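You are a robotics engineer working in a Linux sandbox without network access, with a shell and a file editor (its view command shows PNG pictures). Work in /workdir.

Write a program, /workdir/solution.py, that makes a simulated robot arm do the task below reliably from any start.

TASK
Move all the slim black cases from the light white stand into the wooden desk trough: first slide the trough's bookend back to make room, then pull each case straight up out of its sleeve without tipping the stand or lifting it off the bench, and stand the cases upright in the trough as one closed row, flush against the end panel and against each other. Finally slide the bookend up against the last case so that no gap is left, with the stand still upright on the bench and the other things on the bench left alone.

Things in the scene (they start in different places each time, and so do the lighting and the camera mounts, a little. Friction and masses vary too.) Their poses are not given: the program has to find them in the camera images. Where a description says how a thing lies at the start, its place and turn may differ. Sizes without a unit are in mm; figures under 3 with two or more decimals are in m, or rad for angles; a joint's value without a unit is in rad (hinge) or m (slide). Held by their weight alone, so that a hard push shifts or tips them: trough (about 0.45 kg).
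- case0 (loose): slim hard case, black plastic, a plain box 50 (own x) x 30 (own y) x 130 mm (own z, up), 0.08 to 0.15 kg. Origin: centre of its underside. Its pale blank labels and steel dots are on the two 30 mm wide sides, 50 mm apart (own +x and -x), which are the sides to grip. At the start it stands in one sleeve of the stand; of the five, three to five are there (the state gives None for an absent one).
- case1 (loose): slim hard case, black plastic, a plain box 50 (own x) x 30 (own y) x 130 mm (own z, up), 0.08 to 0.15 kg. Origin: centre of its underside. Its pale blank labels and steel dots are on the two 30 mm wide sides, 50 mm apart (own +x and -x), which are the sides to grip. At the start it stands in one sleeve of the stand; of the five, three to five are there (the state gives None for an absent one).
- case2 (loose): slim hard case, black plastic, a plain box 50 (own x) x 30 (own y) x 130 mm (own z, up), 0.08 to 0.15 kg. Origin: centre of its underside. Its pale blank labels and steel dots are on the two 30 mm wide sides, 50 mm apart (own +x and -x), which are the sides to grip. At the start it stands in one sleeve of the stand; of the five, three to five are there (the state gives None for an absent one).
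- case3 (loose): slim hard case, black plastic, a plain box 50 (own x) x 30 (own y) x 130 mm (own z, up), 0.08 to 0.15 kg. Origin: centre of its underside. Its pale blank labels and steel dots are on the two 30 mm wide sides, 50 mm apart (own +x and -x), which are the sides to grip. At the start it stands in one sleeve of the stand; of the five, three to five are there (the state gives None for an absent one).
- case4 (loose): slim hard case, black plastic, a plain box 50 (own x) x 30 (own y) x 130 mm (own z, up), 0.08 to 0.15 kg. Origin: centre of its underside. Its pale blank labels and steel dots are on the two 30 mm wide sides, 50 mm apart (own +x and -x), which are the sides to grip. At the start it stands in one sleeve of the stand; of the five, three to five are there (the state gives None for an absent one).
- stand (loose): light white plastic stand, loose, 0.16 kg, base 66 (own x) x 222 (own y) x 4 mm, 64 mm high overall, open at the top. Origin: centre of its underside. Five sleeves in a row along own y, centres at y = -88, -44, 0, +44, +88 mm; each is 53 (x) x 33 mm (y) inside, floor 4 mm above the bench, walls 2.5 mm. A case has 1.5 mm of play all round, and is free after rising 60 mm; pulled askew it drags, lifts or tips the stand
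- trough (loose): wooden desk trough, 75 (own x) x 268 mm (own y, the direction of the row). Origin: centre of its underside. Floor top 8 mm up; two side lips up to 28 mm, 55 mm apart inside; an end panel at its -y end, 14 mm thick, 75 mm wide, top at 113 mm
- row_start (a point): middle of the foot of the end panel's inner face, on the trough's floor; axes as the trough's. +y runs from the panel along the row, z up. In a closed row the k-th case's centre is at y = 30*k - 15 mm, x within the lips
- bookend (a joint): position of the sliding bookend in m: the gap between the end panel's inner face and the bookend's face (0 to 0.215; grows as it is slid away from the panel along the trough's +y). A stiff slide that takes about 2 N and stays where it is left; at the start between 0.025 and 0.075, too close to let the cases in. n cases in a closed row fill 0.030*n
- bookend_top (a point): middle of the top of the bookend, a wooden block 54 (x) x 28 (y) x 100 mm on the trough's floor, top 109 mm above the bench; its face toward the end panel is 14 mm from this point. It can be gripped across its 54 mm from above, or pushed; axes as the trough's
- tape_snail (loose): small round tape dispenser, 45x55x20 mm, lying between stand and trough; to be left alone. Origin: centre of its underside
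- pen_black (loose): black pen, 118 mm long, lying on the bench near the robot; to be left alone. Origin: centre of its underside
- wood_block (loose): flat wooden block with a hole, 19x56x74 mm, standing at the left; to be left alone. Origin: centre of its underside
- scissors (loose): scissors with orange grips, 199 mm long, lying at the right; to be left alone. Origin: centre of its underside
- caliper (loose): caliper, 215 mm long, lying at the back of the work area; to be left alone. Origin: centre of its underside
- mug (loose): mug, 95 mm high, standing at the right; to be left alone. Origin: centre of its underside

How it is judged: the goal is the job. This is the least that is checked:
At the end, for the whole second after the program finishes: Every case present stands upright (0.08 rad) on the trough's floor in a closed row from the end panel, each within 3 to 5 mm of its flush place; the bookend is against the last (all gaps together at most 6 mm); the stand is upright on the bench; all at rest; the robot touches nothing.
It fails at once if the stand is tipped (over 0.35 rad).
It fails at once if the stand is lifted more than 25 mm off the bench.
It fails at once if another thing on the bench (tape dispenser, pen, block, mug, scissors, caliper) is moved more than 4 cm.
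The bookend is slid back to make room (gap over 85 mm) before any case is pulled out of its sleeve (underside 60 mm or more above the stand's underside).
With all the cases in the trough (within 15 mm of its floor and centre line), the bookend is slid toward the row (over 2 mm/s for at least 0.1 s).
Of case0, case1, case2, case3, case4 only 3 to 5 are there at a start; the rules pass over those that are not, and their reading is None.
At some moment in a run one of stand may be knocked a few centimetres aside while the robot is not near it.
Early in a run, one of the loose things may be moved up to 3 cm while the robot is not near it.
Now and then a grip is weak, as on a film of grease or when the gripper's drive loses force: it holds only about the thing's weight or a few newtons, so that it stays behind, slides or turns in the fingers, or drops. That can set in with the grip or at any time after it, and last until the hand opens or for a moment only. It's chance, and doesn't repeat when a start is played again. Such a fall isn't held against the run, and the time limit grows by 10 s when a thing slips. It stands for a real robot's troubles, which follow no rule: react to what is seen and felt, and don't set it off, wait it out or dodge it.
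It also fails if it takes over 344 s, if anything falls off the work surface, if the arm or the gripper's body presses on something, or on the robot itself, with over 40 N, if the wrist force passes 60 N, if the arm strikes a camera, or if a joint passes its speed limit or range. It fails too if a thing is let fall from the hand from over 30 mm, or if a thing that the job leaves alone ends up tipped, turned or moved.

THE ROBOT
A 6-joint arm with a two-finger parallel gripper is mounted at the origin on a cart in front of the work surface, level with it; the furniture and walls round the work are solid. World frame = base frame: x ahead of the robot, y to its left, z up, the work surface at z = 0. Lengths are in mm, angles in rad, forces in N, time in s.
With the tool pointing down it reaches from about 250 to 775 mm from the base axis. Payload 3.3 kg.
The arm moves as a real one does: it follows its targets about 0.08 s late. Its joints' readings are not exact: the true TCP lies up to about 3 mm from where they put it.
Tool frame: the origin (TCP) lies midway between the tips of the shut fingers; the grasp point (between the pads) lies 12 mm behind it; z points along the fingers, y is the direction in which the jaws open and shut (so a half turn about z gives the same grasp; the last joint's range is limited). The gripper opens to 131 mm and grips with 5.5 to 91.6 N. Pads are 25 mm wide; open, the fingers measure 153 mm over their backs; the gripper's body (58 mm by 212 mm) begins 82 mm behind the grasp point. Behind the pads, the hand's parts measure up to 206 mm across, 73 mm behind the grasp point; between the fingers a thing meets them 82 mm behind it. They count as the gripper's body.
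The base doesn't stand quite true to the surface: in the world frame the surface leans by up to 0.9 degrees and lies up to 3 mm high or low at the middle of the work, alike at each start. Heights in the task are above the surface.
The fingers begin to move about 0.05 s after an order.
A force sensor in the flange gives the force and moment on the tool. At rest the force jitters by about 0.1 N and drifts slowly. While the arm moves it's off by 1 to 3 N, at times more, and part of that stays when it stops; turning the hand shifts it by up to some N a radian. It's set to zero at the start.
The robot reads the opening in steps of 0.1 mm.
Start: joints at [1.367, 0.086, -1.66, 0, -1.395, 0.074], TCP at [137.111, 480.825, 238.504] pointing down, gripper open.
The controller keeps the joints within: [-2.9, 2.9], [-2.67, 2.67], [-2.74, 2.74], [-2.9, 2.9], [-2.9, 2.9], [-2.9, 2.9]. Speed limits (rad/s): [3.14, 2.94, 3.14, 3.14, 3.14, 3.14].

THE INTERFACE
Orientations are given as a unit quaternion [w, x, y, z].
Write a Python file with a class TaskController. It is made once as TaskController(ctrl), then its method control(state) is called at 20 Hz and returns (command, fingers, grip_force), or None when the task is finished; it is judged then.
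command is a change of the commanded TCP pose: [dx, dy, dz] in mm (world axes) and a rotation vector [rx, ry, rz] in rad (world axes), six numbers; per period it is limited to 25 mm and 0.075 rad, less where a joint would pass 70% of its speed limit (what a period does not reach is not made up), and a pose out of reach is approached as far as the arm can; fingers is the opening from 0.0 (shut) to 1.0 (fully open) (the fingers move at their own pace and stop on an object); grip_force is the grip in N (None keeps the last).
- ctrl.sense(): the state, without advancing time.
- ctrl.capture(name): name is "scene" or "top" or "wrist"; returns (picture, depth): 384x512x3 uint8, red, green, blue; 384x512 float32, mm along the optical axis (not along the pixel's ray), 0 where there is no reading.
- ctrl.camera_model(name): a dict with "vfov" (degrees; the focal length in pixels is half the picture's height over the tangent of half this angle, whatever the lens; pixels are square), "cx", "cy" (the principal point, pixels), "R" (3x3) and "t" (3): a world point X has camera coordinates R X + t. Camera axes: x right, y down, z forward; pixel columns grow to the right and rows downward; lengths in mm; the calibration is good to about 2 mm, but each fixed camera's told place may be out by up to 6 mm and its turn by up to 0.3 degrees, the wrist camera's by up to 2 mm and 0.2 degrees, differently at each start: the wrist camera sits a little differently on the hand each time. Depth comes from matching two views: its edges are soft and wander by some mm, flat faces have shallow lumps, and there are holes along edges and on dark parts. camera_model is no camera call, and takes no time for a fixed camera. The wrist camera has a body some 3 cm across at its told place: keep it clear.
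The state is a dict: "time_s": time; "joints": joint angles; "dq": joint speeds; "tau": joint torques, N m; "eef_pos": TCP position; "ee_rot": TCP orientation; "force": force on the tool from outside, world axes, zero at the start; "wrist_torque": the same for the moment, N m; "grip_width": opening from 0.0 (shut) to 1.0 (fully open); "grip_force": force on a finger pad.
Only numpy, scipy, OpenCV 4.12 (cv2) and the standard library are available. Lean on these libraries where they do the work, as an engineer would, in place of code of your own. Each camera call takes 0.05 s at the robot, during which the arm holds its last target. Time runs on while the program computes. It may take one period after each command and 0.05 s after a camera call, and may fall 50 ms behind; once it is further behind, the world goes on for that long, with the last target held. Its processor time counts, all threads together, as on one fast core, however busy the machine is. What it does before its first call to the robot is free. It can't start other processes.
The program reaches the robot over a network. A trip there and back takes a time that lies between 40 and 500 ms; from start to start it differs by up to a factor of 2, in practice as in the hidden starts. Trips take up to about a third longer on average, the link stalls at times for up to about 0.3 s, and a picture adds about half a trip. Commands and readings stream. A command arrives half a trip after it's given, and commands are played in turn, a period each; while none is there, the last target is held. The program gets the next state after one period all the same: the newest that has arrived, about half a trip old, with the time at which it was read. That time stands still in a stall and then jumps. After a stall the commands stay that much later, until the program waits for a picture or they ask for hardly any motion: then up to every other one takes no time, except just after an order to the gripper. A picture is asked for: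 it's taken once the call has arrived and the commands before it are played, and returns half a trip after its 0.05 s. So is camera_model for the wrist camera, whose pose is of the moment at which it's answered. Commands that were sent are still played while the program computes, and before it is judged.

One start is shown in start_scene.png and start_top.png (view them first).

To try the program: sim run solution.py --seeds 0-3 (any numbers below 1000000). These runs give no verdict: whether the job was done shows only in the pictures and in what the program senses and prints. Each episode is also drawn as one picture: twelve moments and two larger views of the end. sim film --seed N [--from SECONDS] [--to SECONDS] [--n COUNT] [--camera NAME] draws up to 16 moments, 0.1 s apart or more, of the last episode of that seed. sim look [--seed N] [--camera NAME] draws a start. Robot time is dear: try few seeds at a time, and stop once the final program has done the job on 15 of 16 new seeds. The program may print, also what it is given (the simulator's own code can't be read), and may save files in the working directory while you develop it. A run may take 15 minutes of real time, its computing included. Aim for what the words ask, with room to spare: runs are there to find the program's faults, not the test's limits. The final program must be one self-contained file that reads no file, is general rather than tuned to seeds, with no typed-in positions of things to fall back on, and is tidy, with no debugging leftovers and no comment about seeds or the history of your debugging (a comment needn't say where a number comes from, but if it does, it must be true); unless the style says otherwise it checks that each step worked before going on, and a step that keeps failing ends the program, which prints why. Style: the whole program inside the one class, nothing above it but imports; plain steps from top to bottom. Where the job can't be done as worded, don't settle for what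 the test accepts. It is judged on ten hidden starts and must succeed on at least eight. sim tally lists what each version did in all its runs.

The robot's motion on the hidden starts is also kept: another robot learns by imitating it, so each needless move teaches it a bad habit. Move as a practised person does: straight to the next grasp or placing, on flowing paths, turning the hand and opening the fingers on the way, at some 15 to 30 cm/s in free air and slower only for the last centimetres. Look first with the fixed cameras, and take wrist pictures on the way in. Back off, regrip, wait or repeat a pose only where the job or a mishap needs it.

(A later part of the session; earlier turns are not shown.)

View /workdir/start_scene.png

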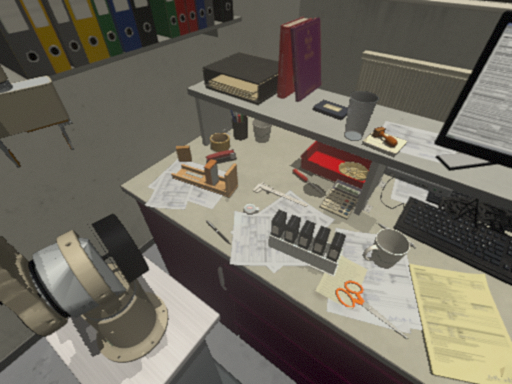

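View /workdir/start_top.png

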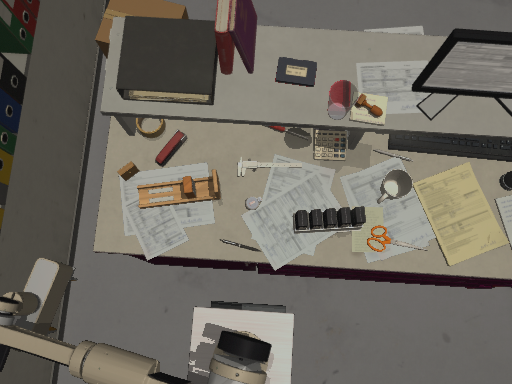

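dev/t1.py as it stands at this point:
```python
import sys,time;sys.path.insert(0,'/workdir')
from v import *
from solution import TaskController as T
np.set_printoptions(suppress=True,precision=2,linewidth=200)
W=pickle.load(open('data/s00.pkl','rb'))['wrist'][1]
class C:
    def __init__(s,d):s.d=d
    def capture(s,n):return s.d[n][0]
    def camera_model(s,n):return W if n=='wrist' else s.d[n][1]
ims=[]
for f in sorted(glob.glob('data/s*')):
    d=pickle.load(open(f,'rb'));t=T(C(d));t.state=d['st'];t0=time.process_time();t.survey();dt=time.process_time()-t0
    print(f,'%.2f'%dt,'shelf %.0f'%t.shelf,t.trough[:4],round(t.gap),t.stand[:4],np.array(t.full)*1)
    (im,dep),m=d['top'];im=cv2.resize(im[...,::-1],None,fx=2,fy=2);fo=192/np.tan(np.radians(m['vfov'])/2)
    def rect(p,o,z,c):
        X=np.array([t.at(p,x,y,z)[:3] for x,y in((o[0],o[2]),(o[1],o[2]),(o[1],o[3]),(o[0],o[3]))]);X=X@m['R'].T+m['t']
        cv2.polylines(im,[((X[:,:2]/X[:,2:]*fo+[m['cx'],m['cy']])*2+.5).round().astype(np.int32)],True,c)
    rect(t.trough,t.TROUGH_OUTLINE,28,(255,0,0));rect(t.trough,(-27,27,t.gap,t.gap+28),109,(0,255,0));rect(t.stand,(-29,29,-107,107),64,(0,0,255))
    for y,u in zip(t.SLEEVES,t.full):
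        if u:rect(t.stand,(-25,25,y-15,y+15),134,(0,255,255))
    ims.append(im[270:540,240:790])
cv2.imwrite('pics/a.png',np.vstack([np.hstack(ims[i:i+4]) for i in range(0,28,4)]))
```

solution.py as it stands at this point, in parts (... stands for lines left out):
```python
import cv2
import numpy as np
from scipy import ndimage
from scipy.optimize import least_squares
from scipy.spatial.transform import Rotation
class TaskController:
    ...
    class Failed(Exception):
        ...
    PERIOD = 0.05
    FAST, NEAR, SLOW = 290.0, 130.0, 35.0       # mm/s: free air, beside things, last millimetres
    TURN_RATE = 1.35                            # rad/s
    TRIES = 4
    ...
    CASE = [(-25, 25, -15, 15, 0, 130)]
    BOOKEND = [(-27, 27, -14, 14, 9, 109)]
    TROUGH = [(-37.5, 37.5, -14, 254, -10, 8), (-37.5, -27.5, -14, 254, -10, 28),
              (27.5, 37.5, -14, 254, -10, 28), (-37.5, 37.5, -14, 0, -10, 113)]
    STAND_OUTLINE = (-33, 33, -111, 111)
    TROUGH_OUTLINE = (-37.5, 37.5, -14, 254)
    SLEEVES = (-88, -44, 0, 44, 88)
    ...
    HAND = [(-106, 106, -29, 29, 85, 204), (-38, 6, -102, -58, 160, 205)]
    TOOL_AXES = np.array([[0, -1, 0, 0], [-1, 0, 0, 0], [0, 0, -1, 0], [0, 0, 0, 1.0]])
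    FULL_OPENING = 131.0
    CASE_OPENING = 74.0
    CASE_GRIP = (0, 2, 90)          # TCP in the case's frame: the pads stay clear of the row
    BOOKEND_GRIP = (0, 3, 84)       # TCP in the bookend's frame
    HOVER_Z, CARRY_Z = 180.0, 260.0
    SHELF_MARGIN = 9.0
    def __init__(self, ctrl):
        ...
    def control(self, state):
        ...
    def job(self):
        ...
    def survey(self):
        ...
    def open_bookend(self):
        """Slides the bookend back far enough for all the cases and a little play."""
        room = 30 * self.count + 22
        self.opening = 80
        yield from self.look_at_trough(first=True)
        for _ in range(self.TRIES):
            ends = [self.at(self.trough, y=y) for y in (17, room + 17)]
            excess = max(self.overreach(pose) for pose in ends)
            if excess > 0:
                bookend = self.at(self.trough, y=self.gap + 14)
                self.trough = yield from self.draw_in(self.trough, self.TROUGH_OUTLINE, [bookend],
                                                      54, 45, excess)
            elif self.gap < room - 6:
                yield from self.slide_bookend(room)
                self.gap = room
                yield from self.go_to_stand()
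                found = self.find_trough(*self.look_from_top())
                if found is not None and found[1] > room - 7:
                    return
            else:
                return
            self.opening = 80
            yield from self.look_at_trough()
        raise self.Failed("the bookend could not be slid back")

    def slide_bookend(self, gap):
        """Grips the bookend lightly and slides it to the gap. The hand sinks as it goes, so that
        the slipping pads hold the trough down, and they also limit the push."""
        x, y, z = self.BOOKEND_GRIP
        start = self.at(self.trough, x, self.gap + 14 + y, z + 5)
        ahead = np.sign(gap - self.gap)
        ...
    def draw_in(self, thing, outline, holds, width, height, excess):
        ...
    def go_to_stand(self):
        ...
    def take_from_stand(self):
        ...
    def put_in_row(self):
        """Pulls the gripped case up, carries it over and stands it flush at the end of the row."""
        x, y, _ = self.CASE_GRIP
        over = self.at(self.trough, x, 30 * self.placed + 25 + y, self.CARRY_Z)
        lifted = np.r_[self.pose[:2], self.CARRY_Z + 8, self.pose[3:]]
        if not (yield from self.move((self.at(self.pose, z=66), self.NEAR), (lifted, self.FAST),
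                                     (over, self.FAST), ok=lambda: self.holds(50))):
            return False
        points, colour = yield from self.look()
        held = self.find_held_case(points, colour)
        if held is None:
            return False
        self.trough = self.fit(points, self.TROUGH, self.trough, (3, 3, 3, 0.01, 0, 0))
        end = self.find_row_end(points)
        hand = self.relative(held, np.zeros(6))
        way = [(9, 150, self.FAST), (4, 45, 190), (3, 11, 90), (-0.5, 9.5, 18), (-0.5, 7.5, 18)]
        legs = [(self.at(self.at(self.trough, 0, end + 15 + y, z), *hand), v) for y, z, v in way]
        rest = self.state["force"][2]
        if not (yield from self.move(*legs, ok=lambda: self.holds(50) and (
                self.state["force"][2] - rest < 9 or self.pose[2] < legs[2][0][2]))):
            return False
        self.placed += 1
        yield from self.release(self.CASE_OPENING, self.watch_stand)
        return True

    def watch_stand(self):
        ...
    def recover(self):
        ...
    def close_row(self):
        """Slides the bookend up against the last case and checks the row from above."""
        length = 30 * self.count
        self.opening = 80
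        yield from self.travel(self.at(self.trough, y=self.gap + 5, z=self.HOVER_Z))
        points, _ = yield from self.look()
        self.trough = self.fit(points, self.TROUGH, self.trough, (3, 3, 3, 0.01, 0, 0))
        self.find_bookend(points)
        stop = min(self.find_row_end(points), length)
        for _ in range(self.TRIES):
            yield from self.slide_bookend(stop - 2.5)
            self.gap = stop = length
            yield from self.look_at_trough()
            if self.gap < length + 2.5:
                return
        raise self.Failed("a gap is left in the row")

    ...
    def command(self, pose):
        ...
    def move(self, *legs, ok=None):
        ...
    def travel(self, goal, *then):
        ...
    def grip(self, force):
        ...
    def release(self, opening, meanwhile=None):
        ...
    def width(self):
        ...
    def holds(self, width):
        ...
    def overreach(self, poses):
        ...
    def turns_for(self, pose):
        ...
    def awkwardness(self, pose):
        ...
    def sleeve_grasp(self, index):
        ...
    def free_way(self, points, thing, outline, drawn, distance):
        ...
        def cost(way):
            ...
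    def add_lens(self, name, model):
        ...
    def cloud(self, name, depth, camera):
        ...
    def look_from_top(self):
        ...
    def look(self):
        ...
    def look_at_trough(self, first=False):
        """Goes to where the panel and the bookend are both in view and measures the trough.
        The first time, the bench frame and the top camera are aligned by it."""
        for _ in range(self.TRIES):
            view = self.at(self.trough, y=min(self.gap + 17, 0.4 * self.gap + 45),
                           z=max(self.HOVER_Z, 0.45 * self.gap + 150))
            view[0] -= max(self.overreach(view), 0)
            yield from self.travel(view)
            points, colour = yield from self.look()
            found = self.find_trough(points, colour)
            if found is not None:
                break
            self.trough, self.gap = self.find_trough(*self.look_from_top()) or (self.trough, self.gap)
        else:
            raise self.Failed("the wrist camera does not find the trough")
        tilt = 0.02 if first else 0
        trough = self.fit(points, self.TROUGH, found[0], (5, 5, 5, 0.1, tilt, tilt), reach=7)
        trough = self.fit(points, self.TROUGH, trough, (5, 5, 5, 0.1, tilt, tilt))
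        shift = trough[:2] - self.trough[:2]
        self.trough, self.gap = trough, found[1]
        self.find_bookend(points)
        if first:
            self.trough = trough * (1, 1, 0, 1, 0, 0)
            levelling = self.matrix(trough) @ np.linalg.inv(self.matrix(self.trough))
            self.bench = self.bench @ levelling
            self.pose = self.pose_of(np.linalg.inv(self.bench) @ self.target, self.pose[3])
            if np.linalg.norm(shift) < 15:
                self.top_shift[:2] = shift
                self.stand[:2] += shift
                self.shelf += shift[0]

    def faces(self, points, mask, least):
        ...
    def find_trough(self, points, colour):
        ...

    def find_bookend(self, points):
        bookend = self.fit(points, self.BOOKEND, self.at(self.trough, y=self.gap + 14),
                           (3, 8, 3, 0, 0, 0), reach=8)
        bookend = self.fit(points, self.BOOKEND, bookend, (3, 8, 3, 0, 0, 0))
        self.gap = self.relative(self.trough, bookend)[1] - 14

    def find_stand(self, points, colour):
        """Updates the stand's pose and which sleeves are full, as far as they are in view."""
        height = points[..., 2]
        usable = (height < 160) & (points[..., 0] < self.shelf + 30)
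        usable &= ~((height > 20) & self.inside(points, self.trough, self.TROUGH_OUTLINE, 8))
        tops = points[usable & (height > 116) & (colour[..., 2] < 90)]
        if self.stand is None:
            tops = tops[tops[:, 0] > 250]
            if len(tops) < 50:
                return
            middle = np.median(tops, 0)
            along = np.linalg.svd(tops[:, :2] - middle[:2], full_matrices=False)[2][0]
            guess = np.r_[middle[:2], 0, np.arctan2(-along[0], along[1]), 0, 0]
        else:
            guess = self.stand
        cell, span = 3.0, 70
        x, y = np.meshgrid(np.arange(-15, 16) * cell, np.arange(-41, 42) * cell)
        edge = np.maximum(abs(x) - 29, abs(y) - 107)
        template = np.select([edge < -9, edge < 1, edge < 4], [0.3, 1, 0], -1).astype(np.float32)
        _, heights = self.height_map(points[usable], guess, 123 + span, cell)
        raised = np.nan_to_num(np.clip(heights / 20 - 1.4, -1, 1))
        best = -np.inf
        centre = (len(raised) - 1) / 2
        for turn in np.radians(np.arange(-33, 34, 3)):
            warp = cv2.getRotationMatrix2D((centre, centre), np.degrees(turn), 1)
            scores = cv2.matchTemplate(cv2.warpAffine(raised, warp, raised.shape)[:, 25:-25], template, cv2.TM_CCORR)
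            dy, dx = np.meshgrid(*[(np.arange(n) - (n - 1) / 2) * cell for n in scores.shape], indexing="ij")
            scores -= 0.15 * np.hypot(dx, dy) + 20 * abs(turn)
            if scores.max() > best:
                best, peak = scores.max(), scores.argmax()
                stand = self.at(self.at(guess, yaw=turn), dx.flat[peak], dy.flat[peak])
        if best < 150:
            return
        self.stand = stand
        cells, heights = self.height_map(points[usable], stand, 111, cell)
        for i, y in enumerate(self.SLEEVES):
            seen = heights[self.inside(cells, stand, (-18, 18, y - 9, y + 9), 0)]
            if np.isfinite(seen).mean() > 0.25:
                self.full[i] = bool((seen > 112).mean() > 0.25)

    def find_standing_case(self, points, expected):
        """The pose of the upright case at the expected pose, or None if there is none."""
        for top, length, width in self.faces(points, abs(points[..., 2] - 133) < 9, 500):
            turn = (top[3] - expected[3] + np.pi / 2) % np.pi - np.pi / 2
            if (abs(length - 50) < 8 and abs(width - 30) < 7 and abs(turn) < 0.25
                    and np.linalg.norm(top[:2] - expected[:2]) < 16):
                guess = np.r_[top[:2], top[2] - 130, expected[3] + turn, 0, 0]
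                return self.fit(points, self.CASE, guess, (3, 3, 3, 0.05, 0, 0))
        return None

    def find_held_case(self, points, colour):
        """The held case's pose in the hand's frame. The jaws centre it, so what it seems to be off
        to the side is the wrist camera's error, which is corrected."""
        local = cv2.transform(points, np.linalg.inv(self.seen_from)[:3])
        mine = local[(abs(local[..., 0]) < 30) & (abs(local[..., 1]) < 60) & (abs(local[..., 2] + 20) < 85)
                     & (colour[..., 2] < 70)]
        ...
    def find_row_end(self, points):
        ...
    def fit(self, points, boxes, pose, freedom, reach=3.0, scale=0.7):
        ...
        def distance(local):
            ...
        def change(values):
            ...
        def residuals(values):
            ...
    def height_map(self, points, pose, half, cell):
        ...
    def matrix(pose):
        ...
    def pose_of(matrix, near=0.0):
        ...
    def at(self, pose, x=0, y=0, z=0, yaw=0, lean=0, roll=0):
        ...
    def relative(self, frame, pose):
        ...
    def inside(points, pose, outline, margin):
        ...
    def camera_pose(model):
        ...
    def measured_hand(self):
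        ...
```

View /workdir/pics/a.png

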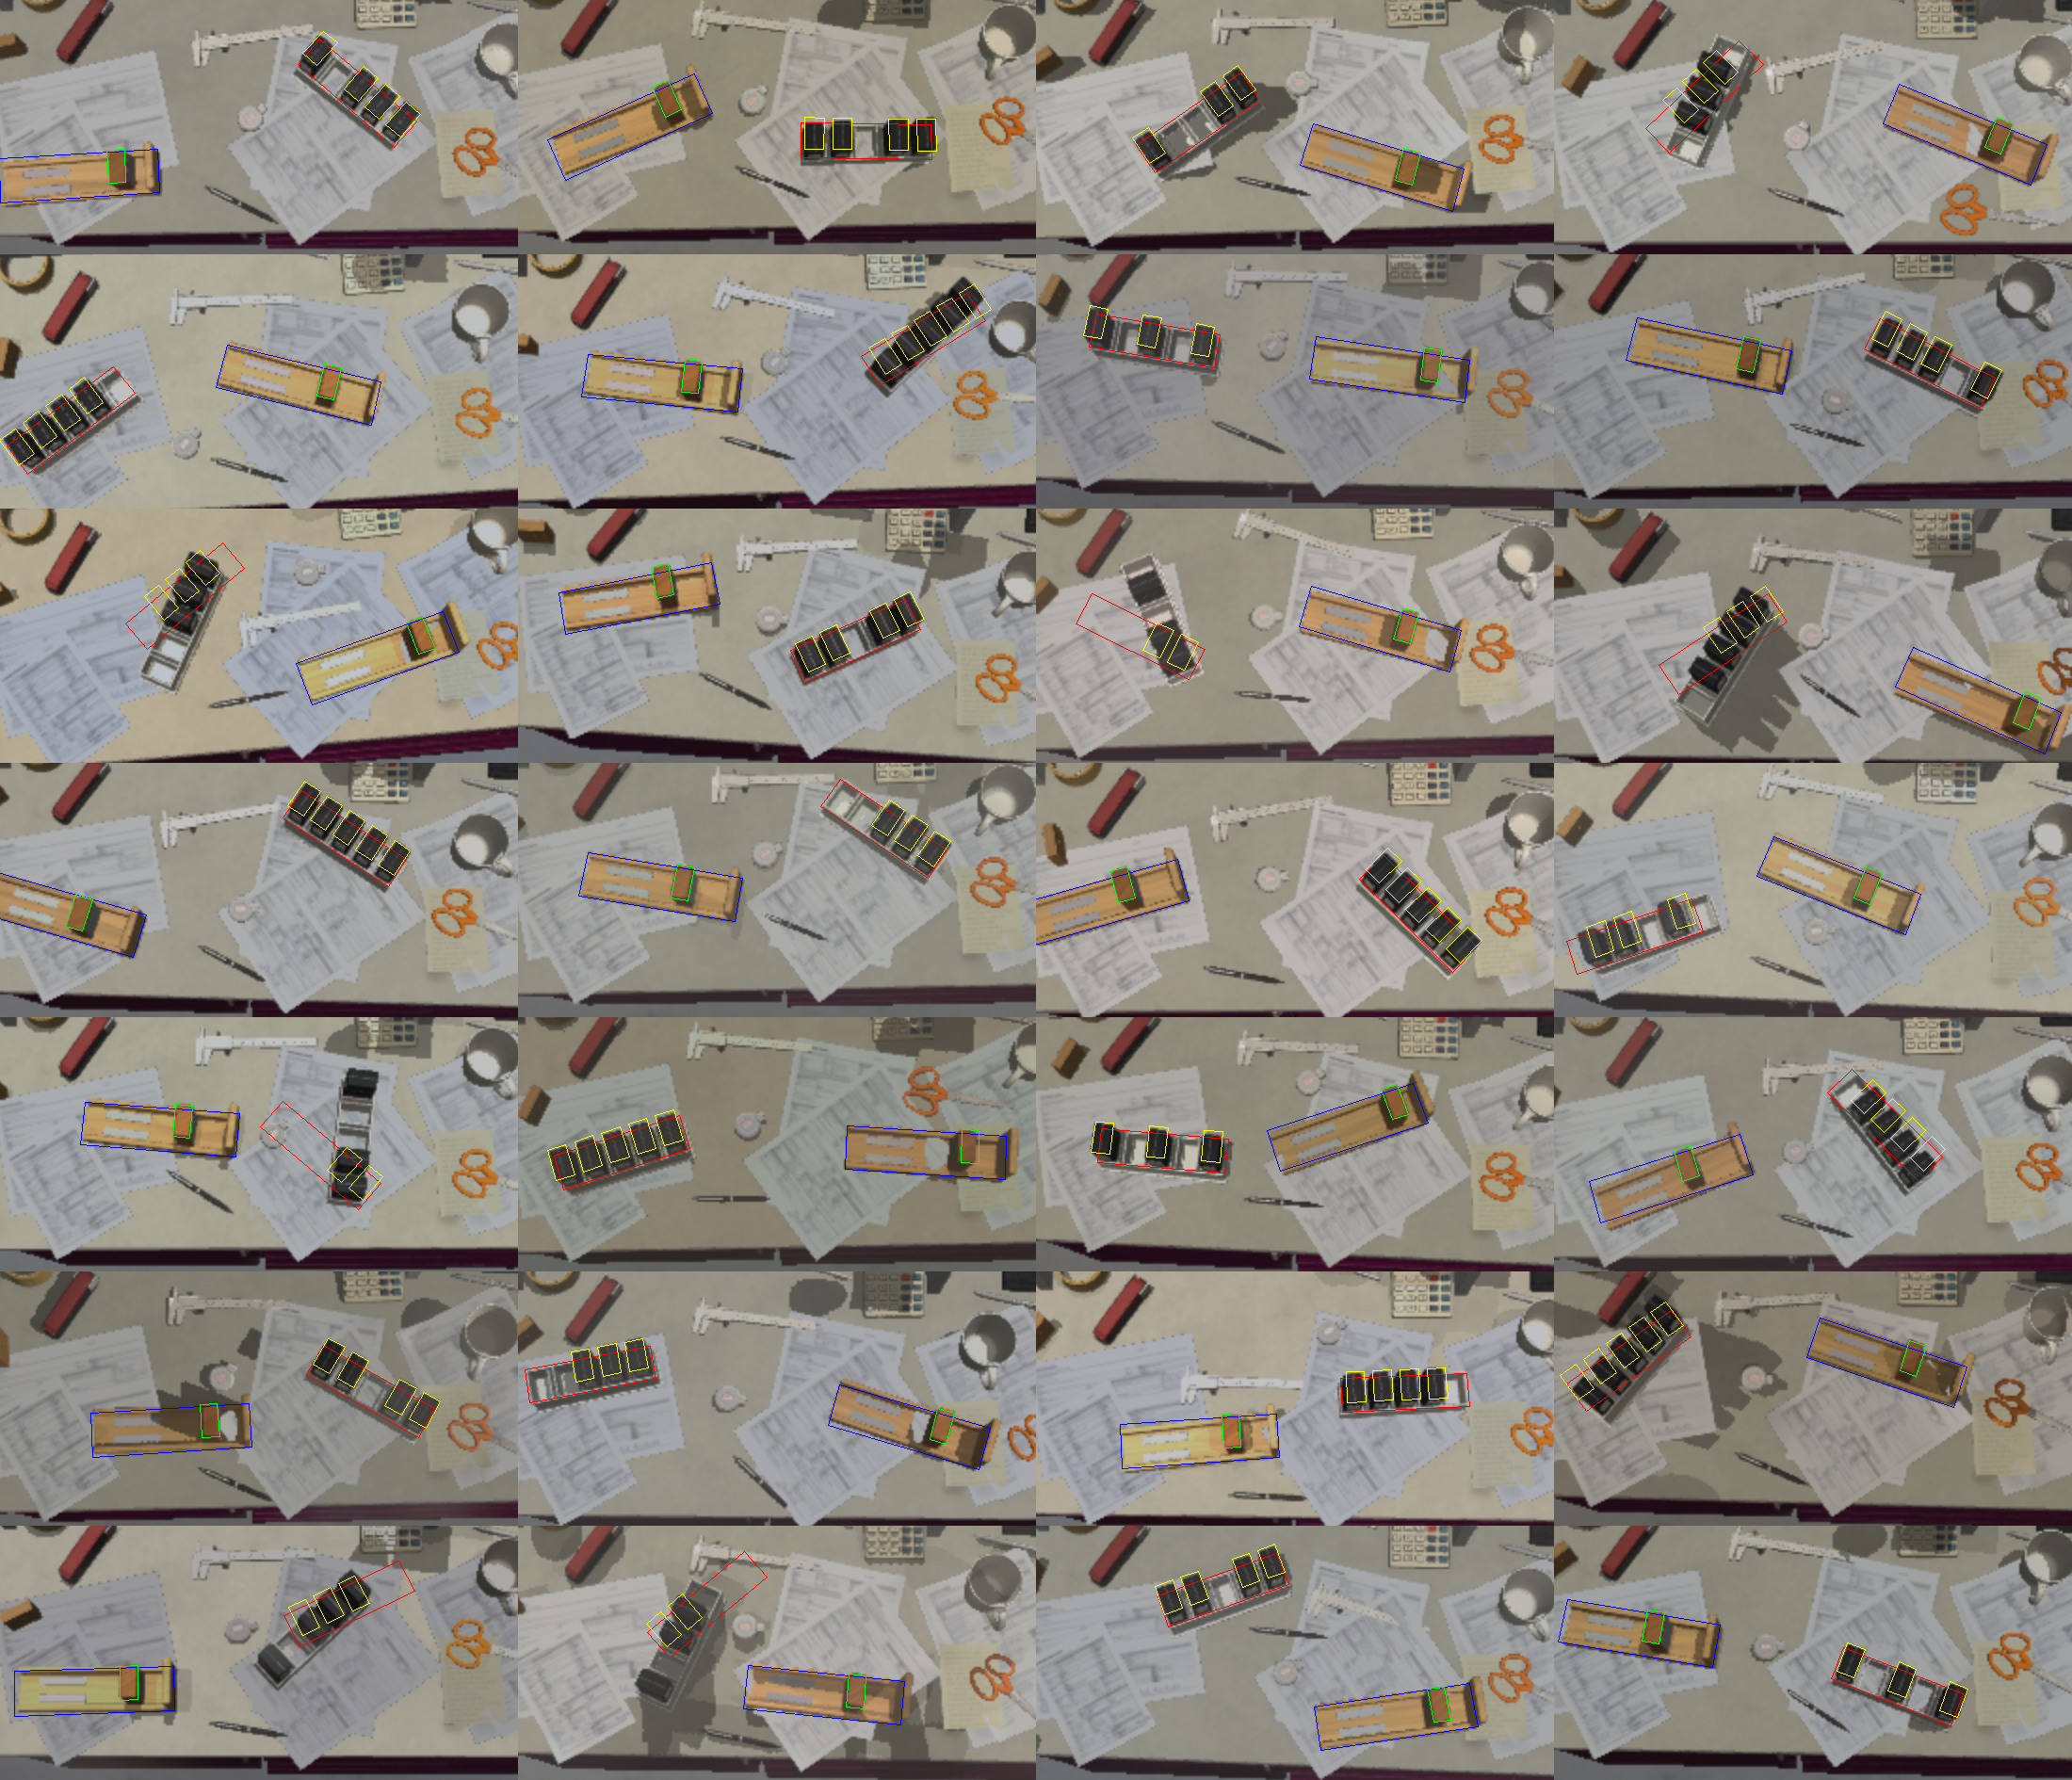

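```bash
cd /workdir; python3 - <<'E'
s=open('solution.py').read()
a=s.index('    def find_stand(');b=s.index('    def find_standing_case')
s=s[:a]+'''    def find_stand(self, points, colour):
        """Updates the stand's pose and which sleeves are full, as far as they are in view."""
        height = points[..., 2]
        usable = (height < 160) & (points[..., 0] < self.shelf + 10)
        usable &= ~((height > 15) & self.inside(points, self.trough, self.TROUGH_OUTLINE, 8))
        guess = self.stand
        if guess is None:
            tops = usable & (height > 112) & (colour[..., 2] < 90) & (points[..., 0] > 250)
            tops = points[ndimage.binary_opening(tops, np.ones((3, 3))) & (abs(points[..., 1]) < 500)]
            if len(tops) < 50:
                return
            middle = tops[:, :2].mean(0)
            along = np.linalg.svd(tops[:, :2] - middle, full_matrices=False)[2][0]
            guess = np.r_[middle, 0, np.arctan2(-along[0], along[1]), 0, 0]

        # Two layers are matched at once: the walls' outline, and case tops at the sleeves' pitch.
        cell = 3.0
        x, y = np.meshgrid(np.arange(-15, 16) * cell, np.arange(-41, 42) * cell)
        edge = np.maximum(abs(x) - 29, abs(y) - 107)
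        walls = np.select([edge < -9, edge < 1, edge < 4], [0.3, 1, 0], -1)
        sleeves = np.where(edge < -2, np.cos(2 * np.pi * y / 44), -1)
        template = np.dstack([walls, sleeves]).astype(np.float32)
        _, heights = self.height_map(points[usable], guess, 195, cell)
        layers = np.nan_to_num(np.dstack([np.clip(heights / 14 - 1.7, -1, 1),
                                          np.clip(heights / 20 - 5.5, 0, 1)]))
        best, centre = -np.inf, (len(layers) - 1) / 2
        for turn in np.radians(np.arange(-33, 34, 3)):
            warp = cv2.getRotationMatrix2D((centre, centre), np.degrees(turn), 1)
            turned = cv2.warpAffine(layers, warp, heights.shape)[:, 25:-25]
            scores = cv2.matchTemplate(turned, template, cv2.TM_CCORR)
            dy, dx = np.meshgrid(*[(np.arange(n) - (n - 1) / 2) * cell for n in scores.shape],
                                 indexing="ij")
            scores -= 0.15 * np.hypot(dx, dy) + 20 * abs(turn)
            if scores.max() > best:
                best, peak = scores.max(), scores.argmax()
                stand = self.at(self.at(guess, yaw=turn), dx.flat[peak], dy.flat[peak])
        if best < 150:
            return
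        self.stand = stand
        cells, heights = self.height_map(points[usable], stand, 111, cell)
        for i, y in enumerate(self.SLEEVES):
            seen = heights[self.inside(cells, stand, (-18, 18, y - 9, y + 9), 0)]
            if np.isfinite(seen).mean() > 0.25:
                self.full[i] = bool((seen > 112).mean() > 0.25)

'''+s[b:]
open('solution.py','w').write(s)
E
python3 dev/t1.py | cut -c1-20,70-
```

View /workdir/pics/a.png

```text
data/s00.pkl 0.06 sh -194.6     0.      2.44] [1 0 1 1 1]
data/s01.pkl 0.06 sh -178.1     0.      0.01] [1 1 0 1 1]
data/s02.pkl 0.06 sh.77 134.23   0.     0.62] [1 1 0 0 1]
data/s03.pkl 0.06 sh.41 158.6    0.     1.16] [0 1 1 1 0]
data/s04.pkl 0.06 sh.79 270.46   0.     0.59] [0 1 1 1 1]
data/s05.pkl 0.06 sh -283.      0.      0.73] [1 1 1 1 1]
data/s06.pkl 0.06 sh.78 196.27   0.     3.04] [1 0 1 0 1]
data/s07.pkl 0.06 sh -247.08    0.      2.68] [1 1 1 0 1]
data/s08.pkl 0.06 sh.56  90.94   0.     1.06] [1 1 1 0 0]
data/s09.pkl 0.06 sh -145.8     0.      0.48] [1 1 0 1 1]
data/s10.pkl 0.06 sh.69 182.86   0.     1.92] [0 1 0 1 1]
data/s11.pkl 0.06 sh.91 118.94   0.     1.04] [1 1 1 1 0]
data/s12.pkl 0.06 sh -182.6     0.      2.56] [1 1 1 1 1]
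data/s13.pkl 0.06 sh -201.82    0.      2.52] [0 0 1 1 1]
data/s14.pkl 0.06 sh -224.7     0.      2.37] [1 1 1 1 1]
data/s15.pkl 0.07 sh.52 239.66   0.    -2.76] [1 1 0 1 0]
data/s16.pkl 0.07 sh -188.16    0.      1.42] [1 0 0 1 1]
data/s17.pkl 0.07 sh.27 228.64   0.    -2.87] [1 1 1 1 1]
data/s18.pkl 0.07 sh.01 205.72   0.     3.11] [1 0 1 0 1]
data/s19.pkl 0.07 sh -144.99    0.      2.2 ] [0 1 1 1 1]
data/s20.pkl 0.07 sh -239.15    0.      2.6 ] [1 1 0 1 1]
data/s21.pkl 0.06 sh.79 276.42   0.     0.23] [1 1 1 0 0]
data/s22.pkl 0.07 sh -211.22    0.      0.09] [0 1 1 1 1]
data/s23.pkl 0.07 sh.15 253.43   0.     0.93] [1 1 1 1 1]
data/s24.pkl 0.07 sh-97.91   0.     0.77] [1 1 1 0 1]
data/s25.pkl 0.06 sh.99 118.76   0.     1.18] [0 1 1 0 1]
data/s26.pkl 0.06 sh.79  89.17   0.    -2.75] [1 1 0 1 1]
data/s27.pkl 0.06 sh -191.21    0.     -0.32] [1 0 1 0 1]
data/s28.pkl 0.06 sh.38 292.86   0.     0.87] [1 1 1 1 1]
data/s29.pkl 0.07 sh.13 187.43   0.     0.66] [0 1 1 1 1]
```

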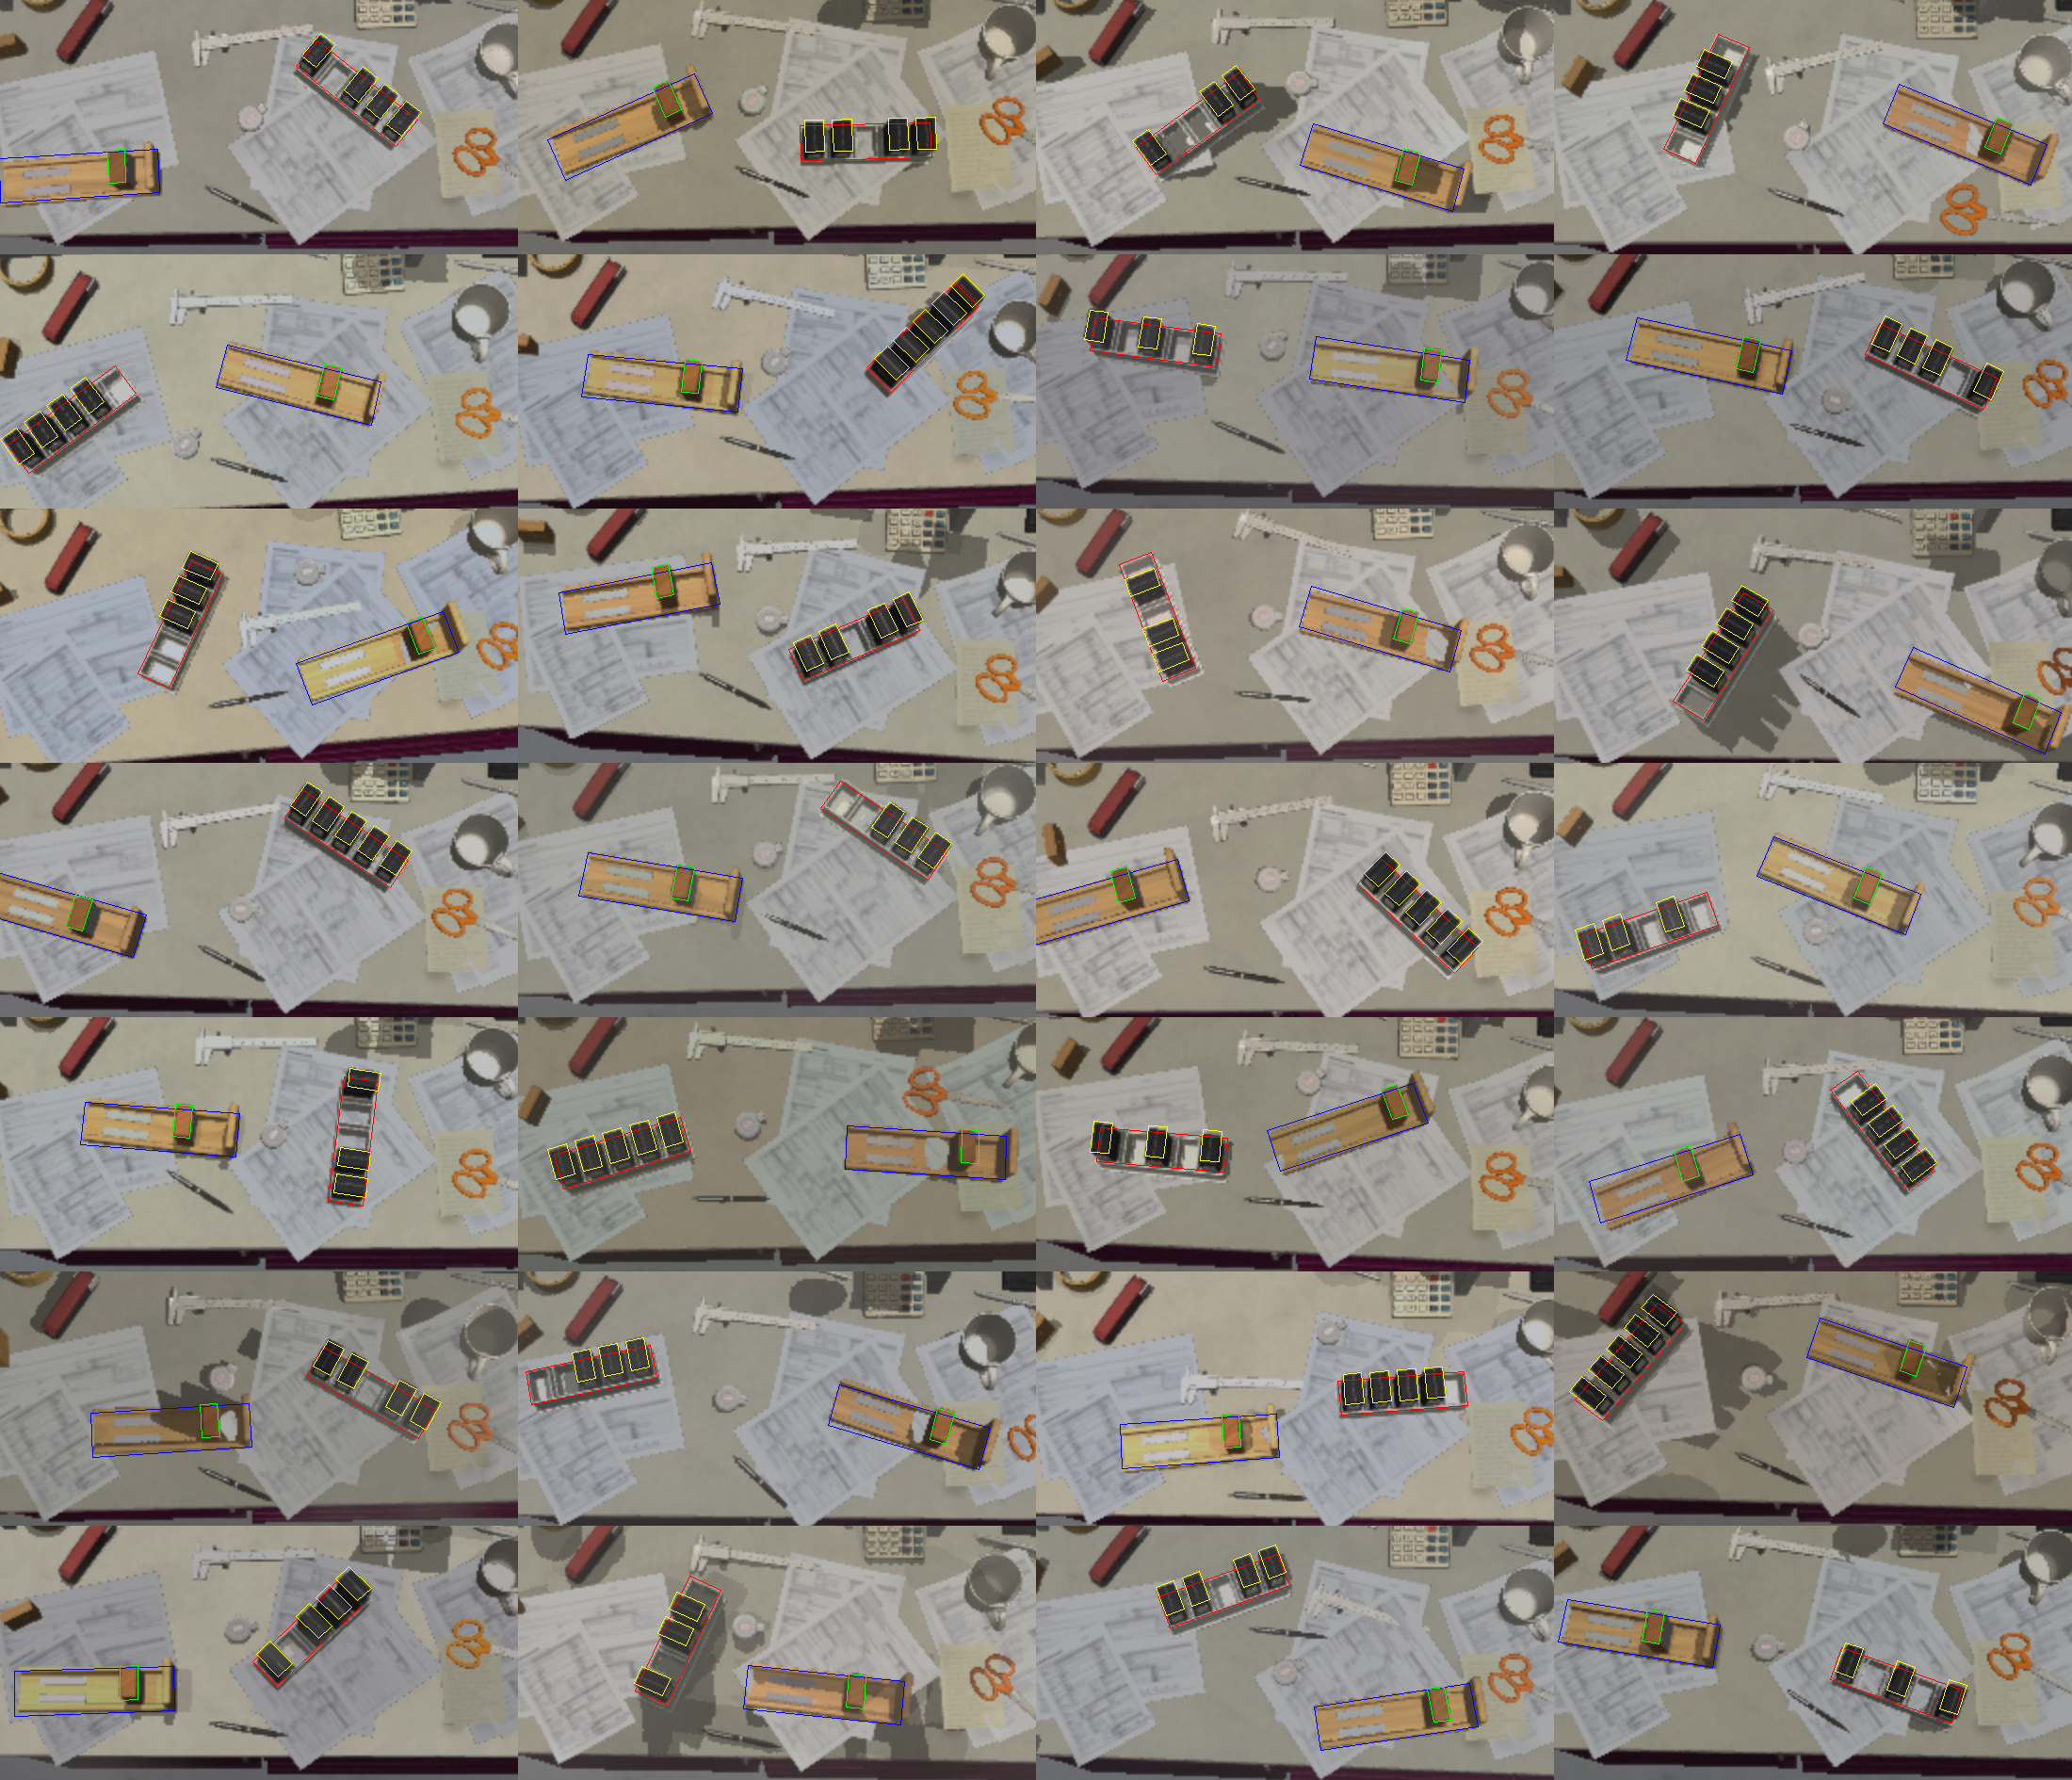

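```bash
cd /workdir; mkdir -p runs; cat > dev/tail.py <<'E'

import pickle, time, os, traceback
np.set_printoptions(suppress=True,precision=2,linewidth=200)
Base=TaskController
class Spy:
    def __init__(s,c,o): s.c=c;s.o=o
    def sense(s): return s.c.sense()
    def camera_model(s,n):
        m=s.c.camera_model(n); s.o.dump(('model',n,m)); return m
    def capture(s,n):
        r=s.c.capture(n); s.o.dump(('pic',n,r,s.c.sense(),s.o.bench.copy(),getattr(s.o,'camera',None))); return r
class TaskController(Base):
    def __init__(s,c):
        s.name='r%d.pkl'%(time.time()*1e6%1e11); s.f=open('/workdir/runs/'+s.name,'wb'); print('LOG',s.name)
        Base.__init__(s,Spy(c,s)); s.weak=False
    def dump(s,x): pickle.dump(x,s.f); s.f.flush()
    def say(s,*a): print('%.2f'%s.state['time_s'],*a)
    def control(s,st):
        try: r=Base.control(s,st)
        except Exception: print(traceback.format_exc()); return None
        s.dump(('st',st,s.pose.copy(),s.opening,s.force,s.target[:3,3].copy()))
        return r
def wrap(n,show):
    f=getattr(Base,n,None)
    if f is None: return
    import inspect
    if inspect.isgeneratorfunction(f):
        def g(s,*a,**k):
            s.say('>',n); s.dump(('mark',n)); r=yield from f(s,*a,**k)
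            if show: s.say('<',n,show(s,r))
            return r
    else:
        def g(s,*a,**k):
            t=time.process_time(); r=f(s,*a,**k); s.say(' ',n,show(s,r),'[%.0fms]'%((time.process_time()-t)*1e3)); return r
    setattr(TaskController,n,g)
D=lambda p: None if p is None else np.r_[p[:3],np.degrees(p[3:])]
wrap('look_at_trough',lambda s,r:'%s gap %.2f shelf %.0f shift %s lean %s'%(D(s.trough),s.gap,s.shelf,s.top_shift[:2],np.degrees(s.bench[:2,2])))
wrap('draw_in',lambda s,r:D(r))
wrap('slide_bookend',None);wrap('recover',None);wrap('rescue',lambda s,r:r);wrap('set_upright',lambda s,r:r)
wrap('find_stand',lambda s,r:'%s %s'%(D(s.stand),np.array(s.full)*1))
wrap('find_standing_case',lambda s,r:D(r));wrap('find_held_case',lambda s,r:D(r))
wrap('find_row_end',lambda s,r:'%s trough %s'%(np.round(r,2) if r is not None else r,D(s.trough)))
wrap('find_bookend',lambda s,r:'%.2f'%s.gap)
wrap('find_stray_case',lambda s,r:D(r));wrap('fit_stray_case',lambda s,r:D(r))
E
cat > dev/run.sh <<'E'
cd /workdir; cat solution.py dev/tail.py $2 > dev/dbg.py; sim run dev/dbg.py --seeds $1 > /tmp/o.txt 2>&1
python3 - <<'P'
import re,os
t=open('/tmp/o.txt').read()
for blk in re.split(r'(?m)^(?=seed \d+:)',t):
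    m=re.match(r'seed (\d+):',blk);k=re.search(r'r\d+\.pkl',blk)
    if m and k: os.rename('runs/'+k[0],'runs/s%s.pkl'%m[1]);open('runs/s%s.txt'%m[1],'w').write(blk)
P
cat /tmp/o.txt
E
bash dev/run.sh 1
```

```text
seed 1: ran (54.66 s, 0.07 s of it while the program computed)
  peaks (forces smoothed over 0.04 s; joint_speed as a share of its limit): {'wrist_N': 15.95, 'joint_speed': 0.26}
  printed:
    LOG r23653674134.pkl
    0.00   find_stand [ 430.33 -178.52    0.      0.88    0.      0.  ] [1 1 0 1 1] [48ms]
    0.00 > look_at_trough
    2.68   find_bookend 29.35 [8ms]
    2.68 < look_at_trough [516.21  94.39  -0.    19.78   0.    -0.  ] gap 29.35 shelf 671 shift [ 1.73 -8.8 ] lean [-0.13 -0.08]
    2.68 > slide_bookend
    8.01   find_standing_case [432.16 -97.71   4.94   0.32   0.     0.  ] [8ms]
    11.50   find_held_case [  1.44  -3.27 -89.22   0.    -0.17   0.  ] [16ms]
    11.50   find_row_end 0.0 trough [518.01  96.18   0.12  19.93   0.     0.  ] [0ms]
    13.35   find_stand [ 432.05 -187.33    0.     -2.12    0.      0.  ] [1 1 0 1 0] [40ms]
    15.47   find_standing_case [ 430.58 -141.71    5.51   -0.24    0.      0.  ] [8ms]
    19.21   find_held_case [  0.29  -3.23 -89.77   0.    -0.24   0.  ] [11ms]
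    19.21   find_row_end 30.09 trough [518.2   96.8   -0.25  19.83   0.     0.  ] [0ms]
    21.06   find_stand [ 435.01 -184.28    0.      0.88    0.      0.  ] [1 1 0 0 0] [44ms]
    23.54   find_standing_case [ 431.11 -229.45    6.22   -0.2     0.      0.  ] [8ms]
    27.68   find_held_case [  0.34  -2.97 -89.58   0.    -0.19   0.  ] [8ms]
    27.68   find_row_end 60.13 trough [517.66  96.66  -0.35  19.88   0.     0.  ] [0ms]
    29.52   find_stand [ 435.1  -190.28    0.      0.88    0.      0.  ] [1 0 0 0 0] [40ms]
    32.29   find_standing_case [ 432.78 -273.24    6.71   -0.5     0.      0.  ] [11ms]
    36.67   find_held_case [  0.33  -3.25 -89.42   0.    -0.14   0.  ] [12ms]
    36.67   find_row_end 90.87 trough [516.79  95.33  -0.52  19.83   0.     0.  ] [0ms]
    39.82   find_bookend 139.09 [8ms]
    39.82   find_row_end 123.6 trough [517.65  93.15  -0.93  20.06   0.     0.  ] [4ms]
    39.82 > slide_bookend
    42.07 > look_at_trough
    43.30   find_bookend 127.45 [12ms]
    43.30 < look_at_trough [516.61  96.24  -0.42  20.02   0.     0.  ] gap 127.45 shelf 671 shift [ 1.73 -8.8 ] lean [-0.13 -0.08]
    43.30 > slide_bookend
    45.50 > look_at_trough
    46.69   find_bookend 123.29 [8ms]
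    46.69 < look_at_trough [519.34  93.58  -0.43  19.85   0.     0.  ] gap 123.29 shelf 671 shift [ 1.73 -8.8 ] lean [-0.13 -0.08]
    46.69 > slide_bookend
    48.79 > look_at_trough
    49.98   find_bookend 123.41 [16ms]
    49.98 < look_at_trough [520.33  93.07  -0.34  19.72   0.     0.  ] gap 123.41 shelf 671 shift [ 1.73 -8.8 ] lean [-0.13 -0.08]
    49.98 > slide_bookend
    52.13 > look_at_trough
    53.32   find_bookend 122.70 [8ms]
    53.32 < look_at_trough [522.35  91.89  -0.35  19.82   0.     0.  ] gap 122.70 shelf 671 shift [ 1.73 -8.8 ] lean [-0.13 -0.08]
    Stopped: a gap is left in the row
seed 1 drawn, picture: /workdir/pics/film_32_1.png
1 run
```

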